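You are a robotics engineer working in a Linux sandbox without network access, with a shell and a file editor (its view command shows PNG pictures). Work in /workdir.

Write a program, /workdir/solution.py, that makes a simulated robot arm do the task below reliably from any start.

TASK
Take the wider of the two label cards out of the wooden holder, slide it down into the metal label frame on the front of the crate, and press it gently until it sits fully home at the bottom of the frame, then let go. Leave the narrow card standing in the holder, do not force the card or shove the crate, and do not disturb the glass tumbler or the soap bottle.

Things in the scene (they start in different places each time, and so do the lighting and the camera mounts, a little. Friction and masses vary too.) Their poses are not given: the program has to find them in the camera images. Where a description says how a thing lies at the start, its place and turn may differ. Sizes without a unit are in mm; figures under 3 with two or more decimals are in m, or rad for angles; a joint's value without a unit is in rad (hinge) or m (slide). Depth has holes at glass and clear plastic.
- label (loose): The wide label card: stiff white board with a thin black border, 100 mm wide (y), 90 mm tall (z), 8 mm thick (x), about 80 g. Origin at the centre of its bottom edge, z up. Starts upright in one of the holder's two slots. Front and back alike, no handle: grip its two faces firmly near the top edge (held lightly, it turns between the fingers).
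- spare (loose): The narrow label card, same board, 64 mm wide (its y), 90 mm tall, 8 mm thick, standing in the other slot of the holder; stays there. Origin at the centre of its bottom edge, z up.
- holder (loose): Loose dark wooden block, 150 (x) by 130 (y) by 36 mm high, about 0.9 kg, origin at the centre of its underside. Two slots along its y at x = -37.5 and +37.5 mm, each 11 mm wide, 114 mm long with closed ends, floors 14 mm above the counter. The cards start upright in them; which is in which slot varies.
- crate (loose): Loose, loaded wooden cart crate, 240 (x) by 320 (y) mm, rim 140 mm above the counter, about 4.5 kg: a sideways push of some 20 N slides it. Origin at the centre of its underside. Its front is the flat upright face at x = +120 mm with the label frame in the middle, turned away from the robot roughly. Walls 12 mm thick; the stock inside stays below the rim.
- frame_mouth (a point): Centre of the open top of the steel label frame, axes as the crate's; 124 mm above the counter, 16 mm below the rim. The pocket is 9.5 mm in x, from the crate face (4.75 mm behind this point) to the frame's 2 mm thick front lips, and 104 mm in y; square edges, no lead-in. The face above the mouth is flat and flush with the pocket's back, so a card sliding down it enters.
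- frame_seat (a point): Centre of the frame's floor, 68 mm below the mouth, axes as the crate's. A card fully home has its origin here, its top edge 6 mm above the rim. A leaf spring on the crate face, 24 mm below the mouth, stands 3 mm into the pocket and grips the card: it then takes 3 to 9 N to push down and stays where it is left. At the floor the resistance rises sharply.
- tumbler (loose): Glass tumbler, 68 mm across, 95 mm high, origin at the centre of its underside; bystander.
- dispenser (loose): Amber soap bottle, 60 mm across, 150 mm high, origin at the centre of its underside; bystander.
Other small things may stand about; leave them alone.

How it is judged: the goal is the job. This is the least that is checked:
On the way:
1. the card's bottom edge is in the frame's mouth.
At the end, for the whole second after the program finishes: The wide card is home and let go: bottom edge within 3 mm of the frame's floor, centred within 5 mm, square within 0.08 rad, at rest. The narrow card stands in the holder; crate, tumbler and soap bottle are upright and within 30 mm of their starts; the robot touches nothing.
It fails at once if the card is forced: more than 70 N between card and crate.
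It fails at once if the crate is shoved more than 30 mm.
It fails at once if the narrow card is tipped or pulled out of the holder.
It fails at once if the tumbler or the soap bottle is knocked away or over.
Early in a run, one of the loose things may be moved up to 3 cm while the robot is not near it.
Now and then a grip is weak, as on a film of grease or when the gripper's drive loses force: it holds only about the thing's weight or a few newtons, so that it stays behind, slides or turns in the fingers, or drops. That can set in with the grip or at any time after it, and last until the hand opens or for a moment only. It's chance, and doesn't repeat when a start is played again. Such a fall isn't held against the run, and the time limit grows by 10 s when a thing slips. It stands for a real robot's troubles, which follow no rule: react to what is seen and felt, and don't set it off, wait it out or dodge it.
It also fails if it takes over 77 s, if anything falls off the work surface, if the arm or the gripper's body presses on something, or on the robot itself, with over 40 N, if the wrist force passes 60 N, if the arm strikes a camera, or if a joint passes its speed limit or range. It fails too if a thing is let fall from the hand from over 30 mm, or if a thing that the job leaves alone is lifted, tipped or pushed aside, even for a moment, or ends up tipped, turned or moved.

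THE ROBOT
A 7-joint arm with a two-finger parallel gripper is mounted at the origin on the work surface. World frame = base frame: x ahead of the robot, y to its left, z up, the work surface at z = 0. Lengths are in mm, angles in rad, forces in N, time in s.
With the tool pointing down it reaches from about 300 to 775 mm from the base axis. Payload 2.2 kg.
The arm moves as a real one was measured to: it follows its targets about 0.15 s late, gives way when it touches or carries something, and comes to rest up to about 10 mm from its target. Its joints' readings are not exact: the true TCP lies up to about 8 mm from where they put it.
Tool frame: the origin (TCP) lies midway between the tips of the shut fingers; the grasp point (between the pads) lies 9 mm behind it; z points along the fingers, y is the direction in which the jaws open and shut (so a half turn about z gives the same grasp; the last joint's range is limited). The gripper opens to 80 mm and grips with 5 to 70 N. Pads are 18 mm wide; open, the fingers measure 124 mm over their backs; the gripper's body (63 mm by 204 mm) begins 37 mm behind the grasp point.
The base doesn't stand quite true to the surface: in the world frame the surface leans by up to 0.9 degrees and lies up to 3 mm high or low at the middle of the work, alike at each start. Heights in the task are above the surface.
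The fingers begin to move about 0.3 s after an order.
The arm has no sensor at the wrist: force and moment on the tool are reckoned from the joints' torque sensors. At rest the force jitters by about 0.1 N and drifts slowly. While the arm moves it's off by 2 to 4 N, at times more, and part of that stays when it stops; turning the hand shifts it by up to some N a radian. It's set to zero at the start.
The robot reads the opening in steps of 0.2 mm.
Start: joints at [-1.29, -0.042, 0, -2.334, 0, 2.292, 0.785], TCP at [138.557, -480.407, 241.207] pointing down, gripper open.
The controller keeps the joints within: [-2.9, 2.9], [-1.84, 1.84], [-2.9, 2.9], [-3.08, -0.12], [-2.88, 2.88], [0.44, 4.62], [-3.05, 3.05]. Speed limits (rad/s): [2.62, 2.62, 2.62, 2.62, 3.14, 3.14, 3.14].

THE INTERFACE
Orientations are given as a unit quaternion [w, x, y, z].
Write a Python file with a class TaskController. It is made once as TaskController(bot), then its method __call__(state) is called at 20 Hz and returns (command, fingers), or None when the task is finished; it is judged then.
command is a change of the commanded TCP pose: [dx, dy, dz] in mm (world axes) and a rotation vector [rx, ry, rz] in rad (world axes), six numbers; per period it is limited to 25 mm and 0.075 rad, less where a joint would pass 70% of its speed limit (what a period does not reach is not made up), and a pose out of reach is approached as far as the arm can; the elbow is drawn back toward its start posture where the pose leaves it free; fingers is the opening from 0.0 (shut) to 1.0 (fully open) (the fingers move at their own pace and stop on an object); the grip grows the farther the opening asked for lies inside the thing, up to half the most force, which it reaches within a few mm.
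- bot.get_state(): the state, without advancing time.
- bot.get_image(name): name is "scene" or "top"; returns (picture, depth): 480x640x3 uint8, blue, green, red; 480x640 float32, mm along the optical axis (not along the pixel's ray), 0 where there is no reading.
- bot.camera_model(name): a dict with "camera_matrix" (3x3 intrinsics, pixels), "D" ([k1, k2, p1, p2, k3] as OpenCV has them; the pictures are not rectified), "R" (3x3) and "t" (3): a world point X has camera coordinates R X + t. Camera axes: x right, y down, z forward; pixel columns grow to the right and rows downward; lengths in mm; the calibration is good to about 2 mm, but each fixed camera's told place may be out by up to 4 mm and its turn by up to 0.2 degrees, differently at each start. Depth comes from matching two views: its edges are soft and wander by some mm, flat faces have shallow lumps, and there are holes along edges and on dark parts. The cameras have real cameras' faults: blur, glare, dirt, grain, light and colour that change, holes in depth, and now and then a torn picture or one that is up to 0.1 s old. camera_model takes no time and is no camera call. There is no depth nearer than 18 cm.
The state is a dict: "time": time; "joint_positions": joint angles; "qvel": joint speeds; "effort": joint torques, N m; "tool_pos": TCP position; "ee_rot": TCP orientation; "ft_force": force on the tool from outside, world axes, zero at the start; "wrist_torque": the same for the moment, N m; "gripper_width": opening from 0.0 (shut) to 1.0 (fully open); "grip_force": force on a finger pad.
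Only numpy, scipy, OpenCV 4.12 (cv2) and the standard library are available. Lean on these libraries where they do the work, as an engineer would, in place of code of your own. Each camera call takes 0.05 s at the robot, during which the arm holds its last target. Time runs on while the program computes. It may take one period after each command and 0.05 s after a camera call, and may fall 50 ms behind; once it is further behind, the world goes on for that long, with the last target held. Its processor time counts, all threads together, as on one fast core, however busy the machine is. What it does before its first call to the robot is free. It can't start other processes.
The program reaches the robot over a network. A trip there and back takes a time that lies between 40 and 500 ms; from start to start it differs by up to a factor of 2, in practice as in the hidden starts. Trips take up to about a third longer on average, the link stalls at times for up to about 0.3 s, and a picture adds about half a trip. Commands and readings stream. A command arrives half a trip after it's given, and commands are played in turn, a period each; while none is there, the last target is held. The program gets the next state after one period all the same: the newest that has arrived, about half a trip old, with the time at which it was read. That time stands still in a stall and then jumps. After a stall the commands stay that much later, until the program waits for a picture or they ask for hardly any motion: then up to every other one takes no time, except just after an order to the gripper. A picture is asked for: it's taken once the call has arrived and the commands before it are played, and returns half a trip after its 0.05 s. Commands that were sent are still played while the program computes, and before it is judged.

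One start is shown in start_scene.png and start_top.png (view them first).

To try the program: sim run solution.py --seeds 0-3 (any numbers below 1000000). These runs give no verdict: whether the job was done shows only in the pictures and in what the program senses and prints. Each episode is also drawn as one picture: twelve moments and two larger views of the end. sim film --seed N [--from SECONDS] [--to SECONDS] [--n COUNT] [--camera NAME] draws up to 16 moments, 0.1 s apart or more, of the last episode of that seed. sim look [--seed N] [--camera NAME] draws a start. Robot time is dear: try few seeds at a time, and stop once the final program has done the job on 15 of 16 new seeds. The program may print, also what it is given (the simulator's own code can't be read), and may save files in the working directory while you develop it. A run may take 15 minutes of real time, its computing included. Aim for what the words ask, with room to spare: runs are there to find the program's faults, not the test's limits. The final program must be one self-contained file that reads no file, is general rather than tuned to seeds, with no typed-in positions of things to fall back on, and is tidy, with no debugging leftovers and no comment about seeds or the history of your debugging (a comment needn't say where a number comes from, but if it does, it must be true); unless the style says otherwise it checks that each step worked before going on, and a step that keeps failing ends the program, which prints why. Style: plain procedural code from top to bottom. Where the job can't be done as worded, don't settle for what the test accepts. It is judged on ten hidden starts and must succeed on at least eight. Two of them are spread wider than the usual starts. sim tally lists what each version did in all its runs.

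View /workdir/start_scene.png

View /workdir/start_top.png

```bash
cd /workdir; ls -la; sim --help; sim run --help; sim look --help; sim film --help; nproc; python3 -c "import numpy, scipy, cv2; print(numpy.__version__, scipy.__version__, cv2.__version__)"; python3 -c "import matplotlib"
```

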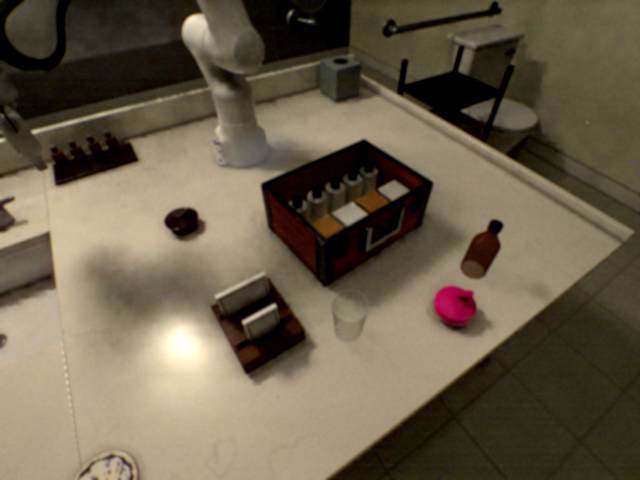

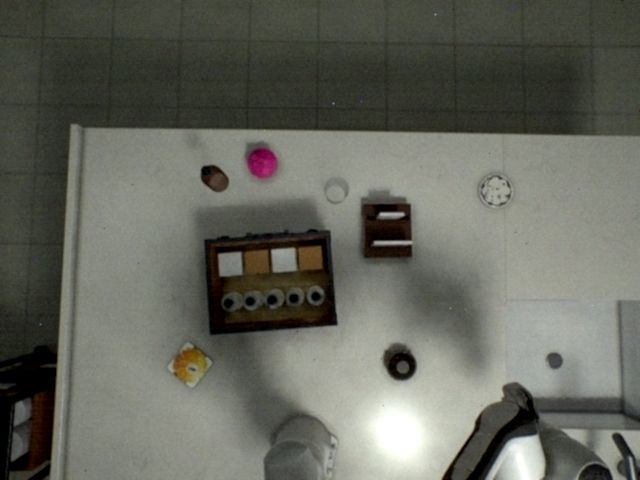

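```text
total 768
drwxr-xr-x  3 agent agent   4096 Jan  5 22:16 .
drwxr-xr-x 23 root  root    4096 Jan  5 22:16 ..
drwxr-xr-x  2 agent agent   4096 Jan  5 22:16 pics
-rw-r--r--  1 agent agent 393347 Jan  1  1970 start_scene.png
-rw-r--r--  1 agent agent 375475 Jan  1  1970 start_top.png
usage: sim [-h] {run,look,film,tally} ...

positional arguments:
  {run,look,film,tally}

options:
  -h, --help            show this help message and exit
usage: sim run [-h] [--seeds SEEDS] [--film] program

positional arguments:
  program

options:
  -h, --help     show this help message and exit
  --seeds SEEDS
  --film
usage: sim look [-h] [--seed SEED] [--camera CAMERA]

options:
  -h, --help       show this help message and exit
  --seed SEED
  --camera CAMERA
usage: sim film [-h] [--seed SEED] [--from START] [--to STOP] [--n N]
                [--camera CAMERA]

options:
  -h, --help       show this help message and exit
  --seed SEED
  --from START
  --to STOP
  --n N
  --camera CAMERA
4
2.3.5 1.16.1 4.12.0
Traceback (most recent call last):
  File "<string>", line 1, in <module>
    import matplotlib
ModuleNotFoundError: No module named 'matplotlib'
```

```bash
cd /workdir; mkdir -p data; cat > cap.py <<'E'
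import numpy as np, pickle, time, os
class TaskController:
    def __init__(s, bot):
        s.bot=bot; s.n=0; s.d={'im':[]}
    def __call__(s, st):
        b=s.bot
        s.d['cam']={c:b.camera_model(c) for c in('scene','top')}
        s.d['st']=st
        for i in range(3):
            for c in('scene','top'):
                s.d['im'].append((c,)+tuple(b.get_image(c))); print(b.get_state()['time'])
        k=len([f for f in os.listdir('data') if f.startswith('cap')])
        pickle.dump(s.d,open('data/cap%d.pkl'%k,'wb'))
        print(k,st,s.d['cam'])
        return None
E
sim run cap.py --seeds 0; ls data pics
```

```text
seed 0: ran (2.04 s)
  peaks (forces smoothed over 0.04 s; joint_speed as a share of its limit): {'wrist_N': 0.05, 'joint_speed': 0.0}
  printed:
    0.1083
    0.225
    0.35
    0.4667
    0.6
    0.7167
    0 {'time': 0.0, 'joint_positions': array([-1.29010178e+00, -4.21147663e-02,  1.03729413e-04, -2.33561322e+00,
           -5.97498637e-08,  2.29228247e+00,  7.85403575e-01]), 'qvel': array([-0.0028098 , -0.00070876, -0.00255993,  0.00106115,  0.00155616,
            0.00372899,  0.00012898]), 'effort': array([  0.2630544 , -26.61128752,   0.24669237,  21.06840865,
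             0.46635853,   2.36516829,   0.03039167]), 'tool_pos': array([ 138.40316828, -479.87038503,  240.78028006]), 'ee_rot': array([-3.63758172e-04,  7.99098213e-01, -6.01200197e-01, -4.87173043e-04]), 'ft_force': array([0., 0., 0.]), 'wrist_torque': array([-0.00239062, -0.00154634, -0.00359587]), 'grip_force': 0.0, 'gripper_width': 1.0007701863354037} {'scene': {'camera_matrix': array([[334.        ,   0.        , 330.64285714],
           [  0.        , 334.        , 248.07142857],
           [  0.        ,   0.        ,   1.        ]]), 'D': array([-0.0295,  0.    ,  0.    ,  0.    ,  0.    ]), 'R': array([[ 0.52348952,  0.85203111, -0.00130819],
           [ 0.65229651, -0.40175904, -0.64272773],
           [-0.5481496 ,  0.3356079 , -0.76609357]]), 't': array([-258.34789622, -317.40896839, 1086.70767724])}, 'top': {'camera_matrix': array([[438.34666667,   0.        , 319.5       ],
           [  0.        , 438.34666667, 239.5       ],
           [  0.        ,   0.        ,   1.        ]]), 'D': array([-0.05,  0.06,  0.  ,  0.  ,  0.  ]), 'R': array([[-5.91343012e-03, -9.99982329e-01, -6.10087683e-04],
           [-9.96152008e-01,  5.94412671e-03, -8.74405222e-02],
           [ 8.74426035e-02,  9.06666520e-05, -9.96169555e-01]]), 't': array([ -46.26471815,  569.82293381, 1187.64767513])}}
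1 run
data:
cap0.pkl

pics:
```

```bash
cd /workdir; sed -i 's/; print(b.get_state().*//; s/print(k,st,s.d\[.cam.\])/print(k,b.get_state()["time"])/' cap.py; for i in 1 2 3 4 5 6 7; do sim run cap.py --seeds $i | grep -A1 printed|tail -1; done; ls data pics . ; cat > v.py <<'E'
import pickle,numpy as np,cv2
def load(k): return pickle.load(open('data/cap%d.pkl'%k,'rb'))
if __name__=='__main__':
  for c,j in(('scene',0),('top',1)):
    ims=[load(k)['im'][j][1] for k in range(8)]
    ims.append(ims[0]*0)
    cv2.imwrite('o_%s.png'%c,np.vstack([np.hstack(ims[i:i+3]) for i in(0,3,6)]))
E
python3 v.py
```

View /workdir/o_scene.png

View /workdir/o_top.png

```text
    1 0.675
    2 0.7917
    3 0.7417
    4 0.8083
    5 0.8667
    6 0.7417
    7 0.675
.:
cap.py
data
pics
start_scene.png
start_top.png

data:
cap0.pkl
cap1.pkl
cap2.pkl
cap3.pkl
cap4.pkl
cap5.pkl
cap6.pkl
cap7.pkl

pics:
```

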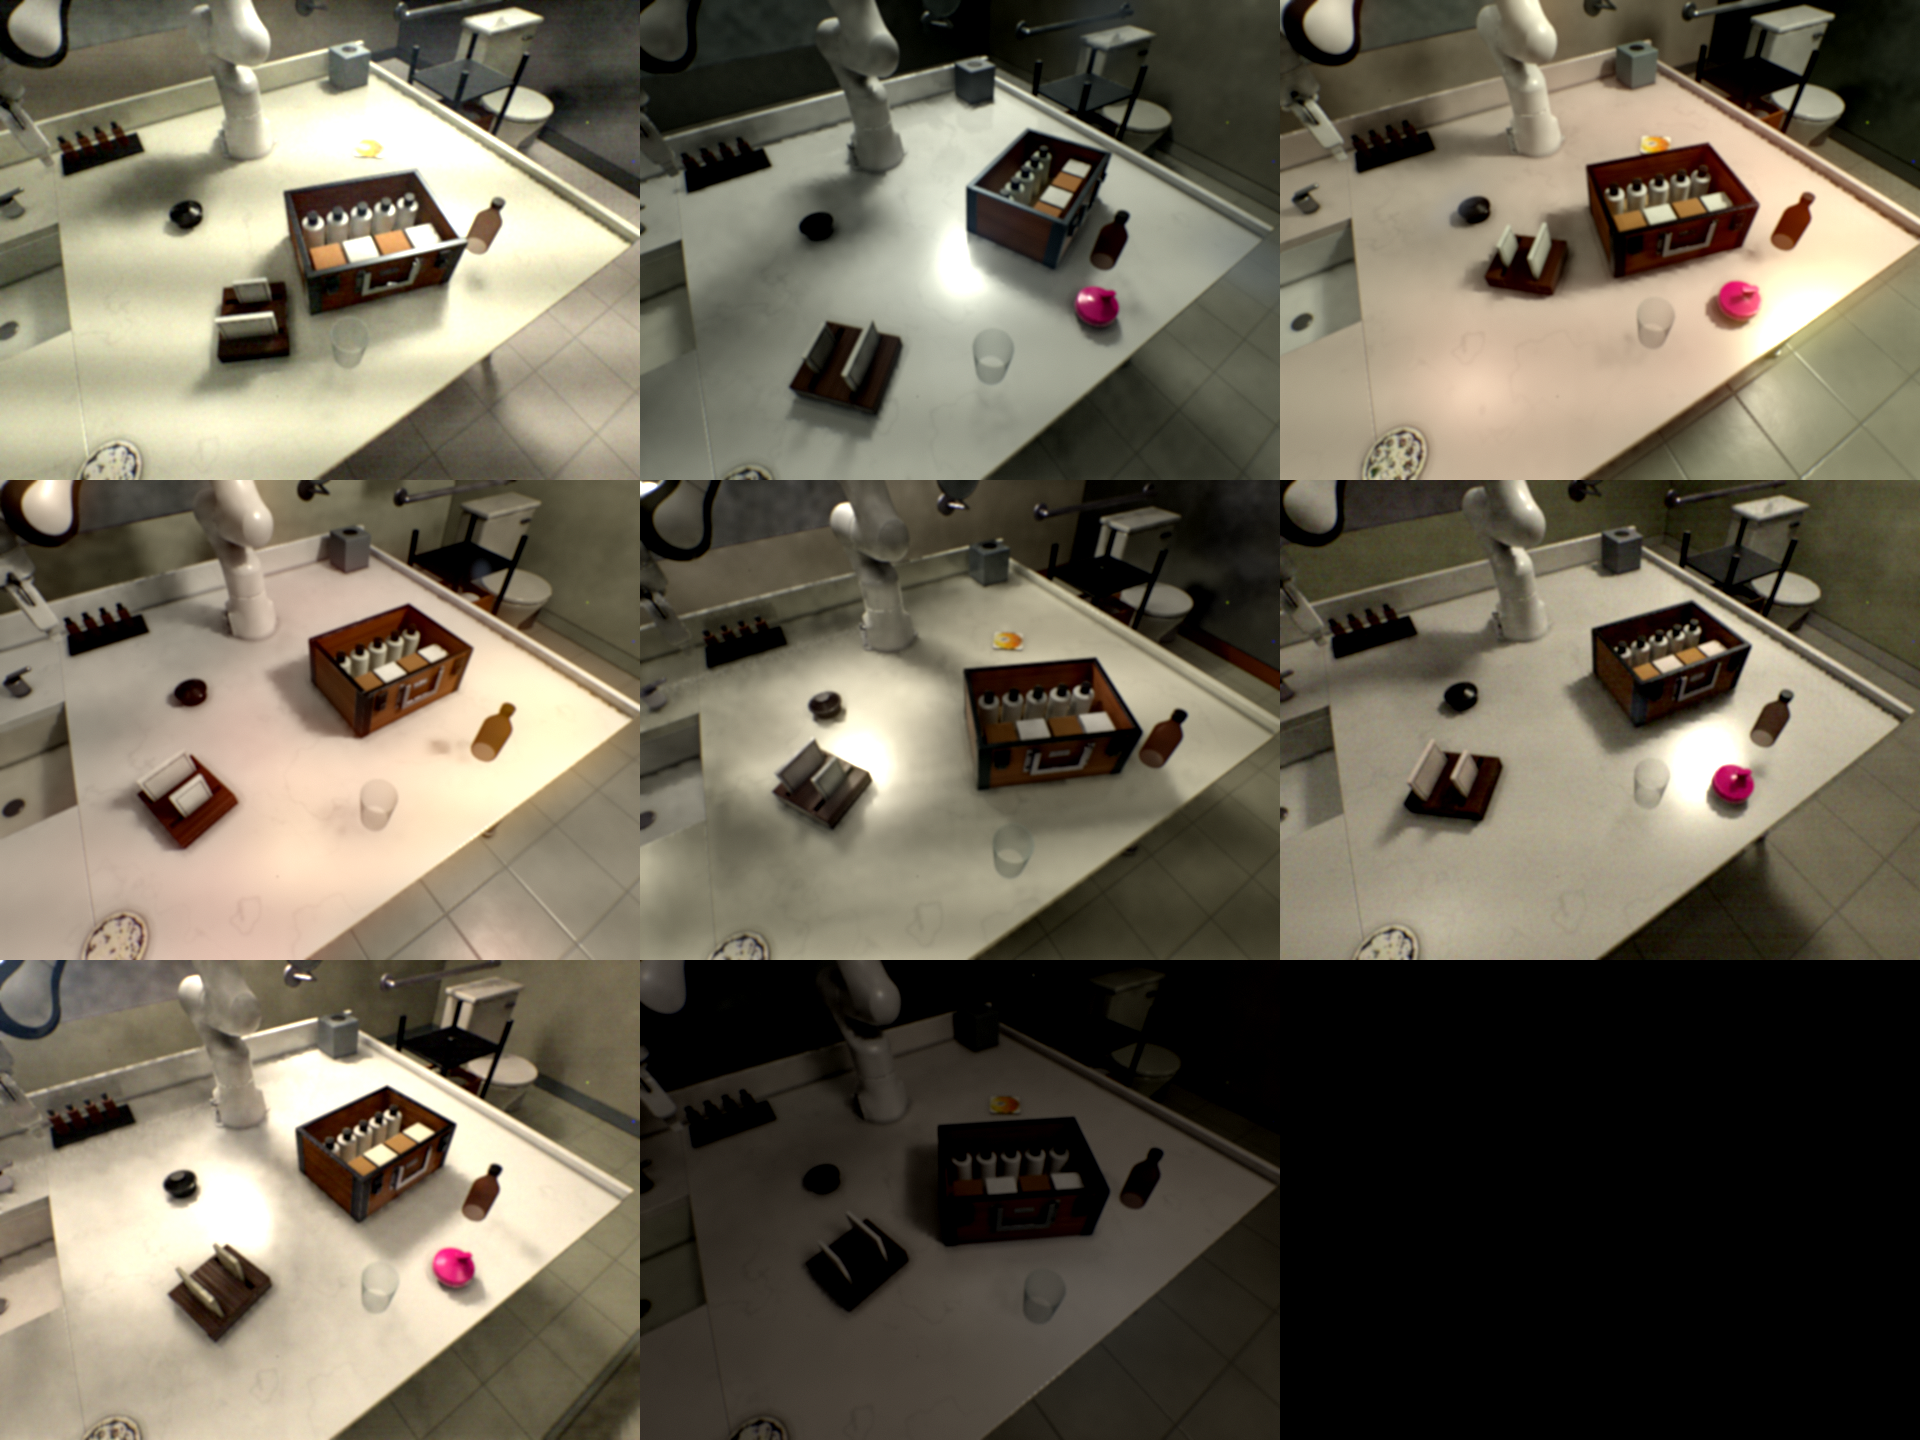

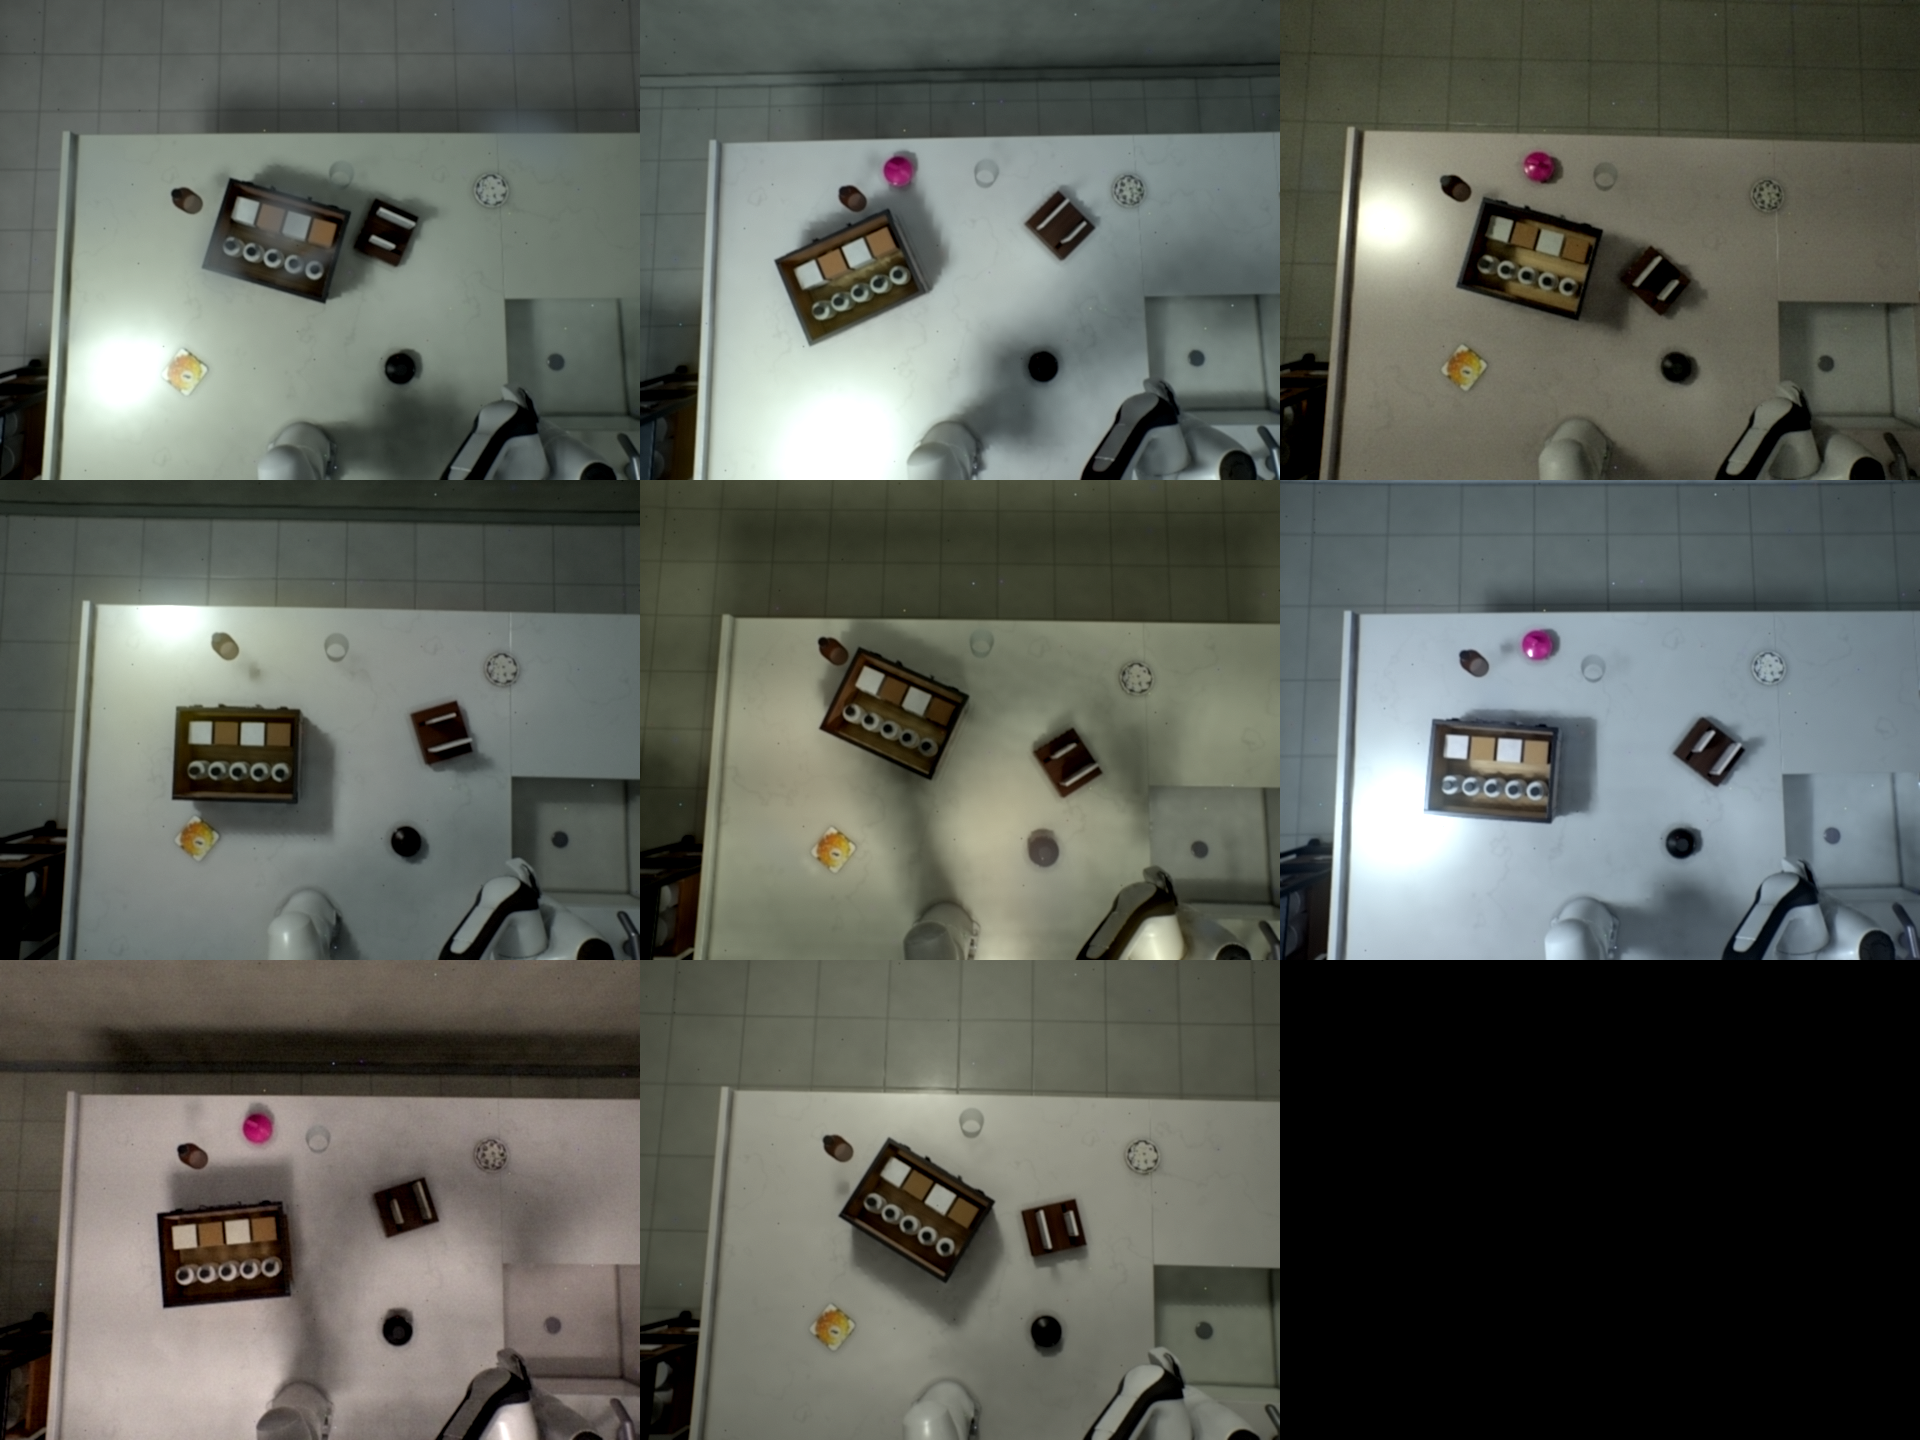

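```bash
cd /workdir; cat >> v.py <<'E'
def cloud(cam,dep):
    v,u=np.mgrid[:480,:640]
    p=cv2.undistortPoints(np.stack([u,v],-1).reshape(-1,1,2).astype(float),cam['camera_matrix'],cam['D']).reshape(480,640,2)
    X=np.dstack([p,np.ones((480,640))])*dep[...,None]
    return (X-cam['t'])@cam['R']
E
cat > v2.py <<'E'
from v import *
rows=[]
for k in (0,1,7):
    d=load(k); r=[]
    for j in(0,1):
        c,im,dep=d['im'][j]; P=cloud(d['cam'][c],dep)
        cam=d['cam'][c]; print(c,-cam['R'].T@cam['t'])
        m=(dep>0)&(abs(P[...,2])<15)&(P[...,0]>200)&(P[...,0]<750)&(abs(P[...,1])<450)
        Q=P[m];A=np.c_[Q[:,0]-500,Q[:,1],np.ones(len(Q))];s=np.linalg.lstsq(A,Q[:,2],rcond=None)[0];print(s,np.std(A@s-Q[:,2]))
        h=cv2.applyColorMap(np.clip((P[...,2]+10)*1.5,0,255).astype('u1'),cv2.COLORMAP_TURBO);h[dep==0]=0
        x0,y0=(140,120) if j==0 else (130,120)
        r+=[cv2.resize(h[y0:y0+300,x0:x0+360],None,fx=2.4,fy=2.4,interpolation=0)]
    rows.append(np.hstack(r))
cv2.imwrite('o.png',np.vstack(rows))
E
python3 v2.py
```

View /workdir/o.png

```text
scene [ 937.96555517 -272.10916137  628.17424818]
[-0.01501187  0.00540535  4.54412862] 1.8743787276901445
top [ 463.50567156  -49.75868038 1232.89584575]
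[-0.00978215  0.00478659  0.65736962] 3.470946400552878
scene [ 939.45879955 -294.00278501  591.63198304]
[-0.01080863  0.00496538 -2.20452499] 2.2674441441894433
top [ 448.74429491  -40.00613099 1255.74871685]
[-0.0129476   0.00871269 -3.66483072] 4.030197977543771
scene [ 932.29964717 -290.83367169  590.40778077]
[-0.01441538  0.00397438  1.16455214] 2.045220879191722
top [ 445.84681612  -48.32906164 1239.25662885]
[-0.00921768  0.00272606 -0.03026103] 3.667995769815679
```

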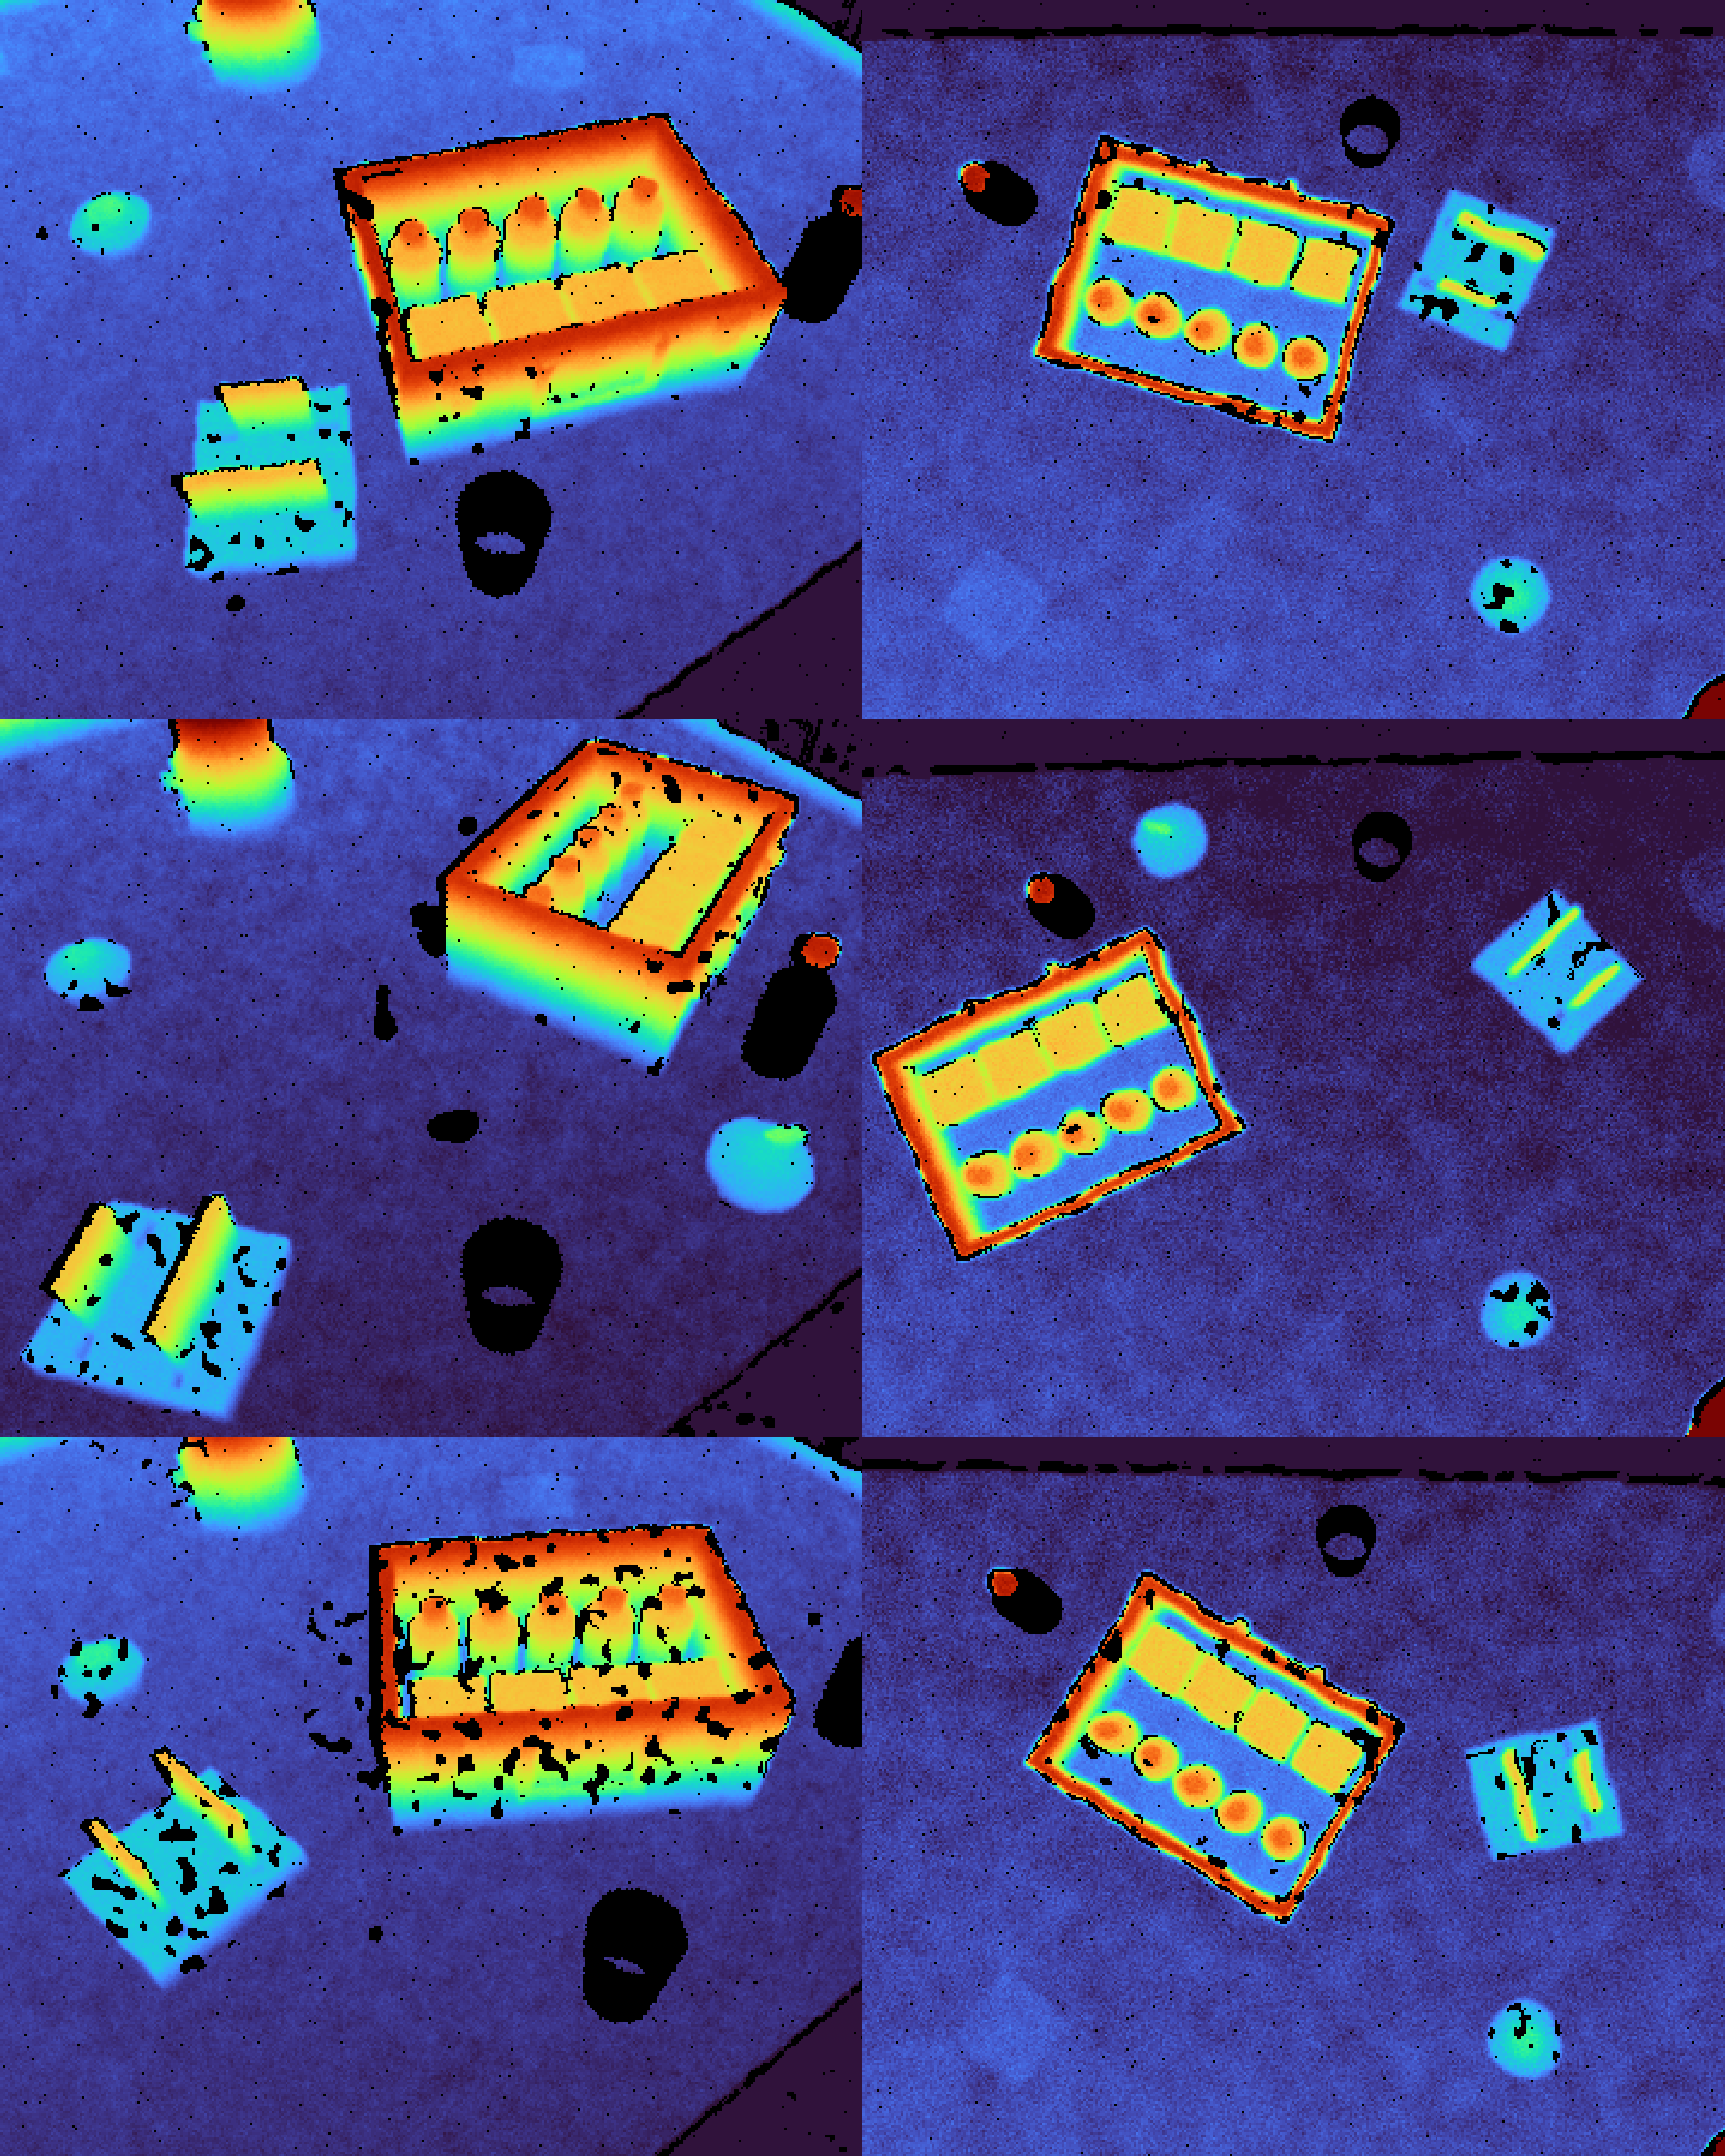

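```bash
cd /workdir; cat > v3.py <<'E'
from v import *
rows=[]
for k,cs in ((0,[(385,265),(250,320),(285,205),(387,232)]),(1,[(450,200),(205,365),(195,235),(420,225)]),(3,[(415,200),(185,320),(240,235),(442,255)]),(7,[(385,245),(215,300),(305,210),(415,272)])):
    d=load(k); r=[]
    for j,(x,y) in zip((0,0,1,1),cs):
        im=np.mean([d['im'][j+2*i][1] for i in range(3)],0)[y-45:y+45,x-50:x+50]
        im=(im/np.percentile(im,99)).clip(0,1)**.6*255
        r+=[cv2.resize(im.astype('u1'),None,fx=5,fy=5,interpolation=cv2.INTER_CUBIC)]
    rows.append(np.hstack(r))
    a,b=d['im'][0][2],d['im'][2][2];m=(a>0)&(b>0)&(a<1000);print(np.median(abs(a-b)[m]),((a==0)&(b==0)).sum(),(a==0).sum())
cv2.imwrite('o.png',np.vstack(rows))
E
python3 v3.py
```

View /workdir/o.png

```text
1.5232544 16502 24821
1.5023193 22059 34159
1.5501099 16102 22916
1.4631958 20645 36277
```

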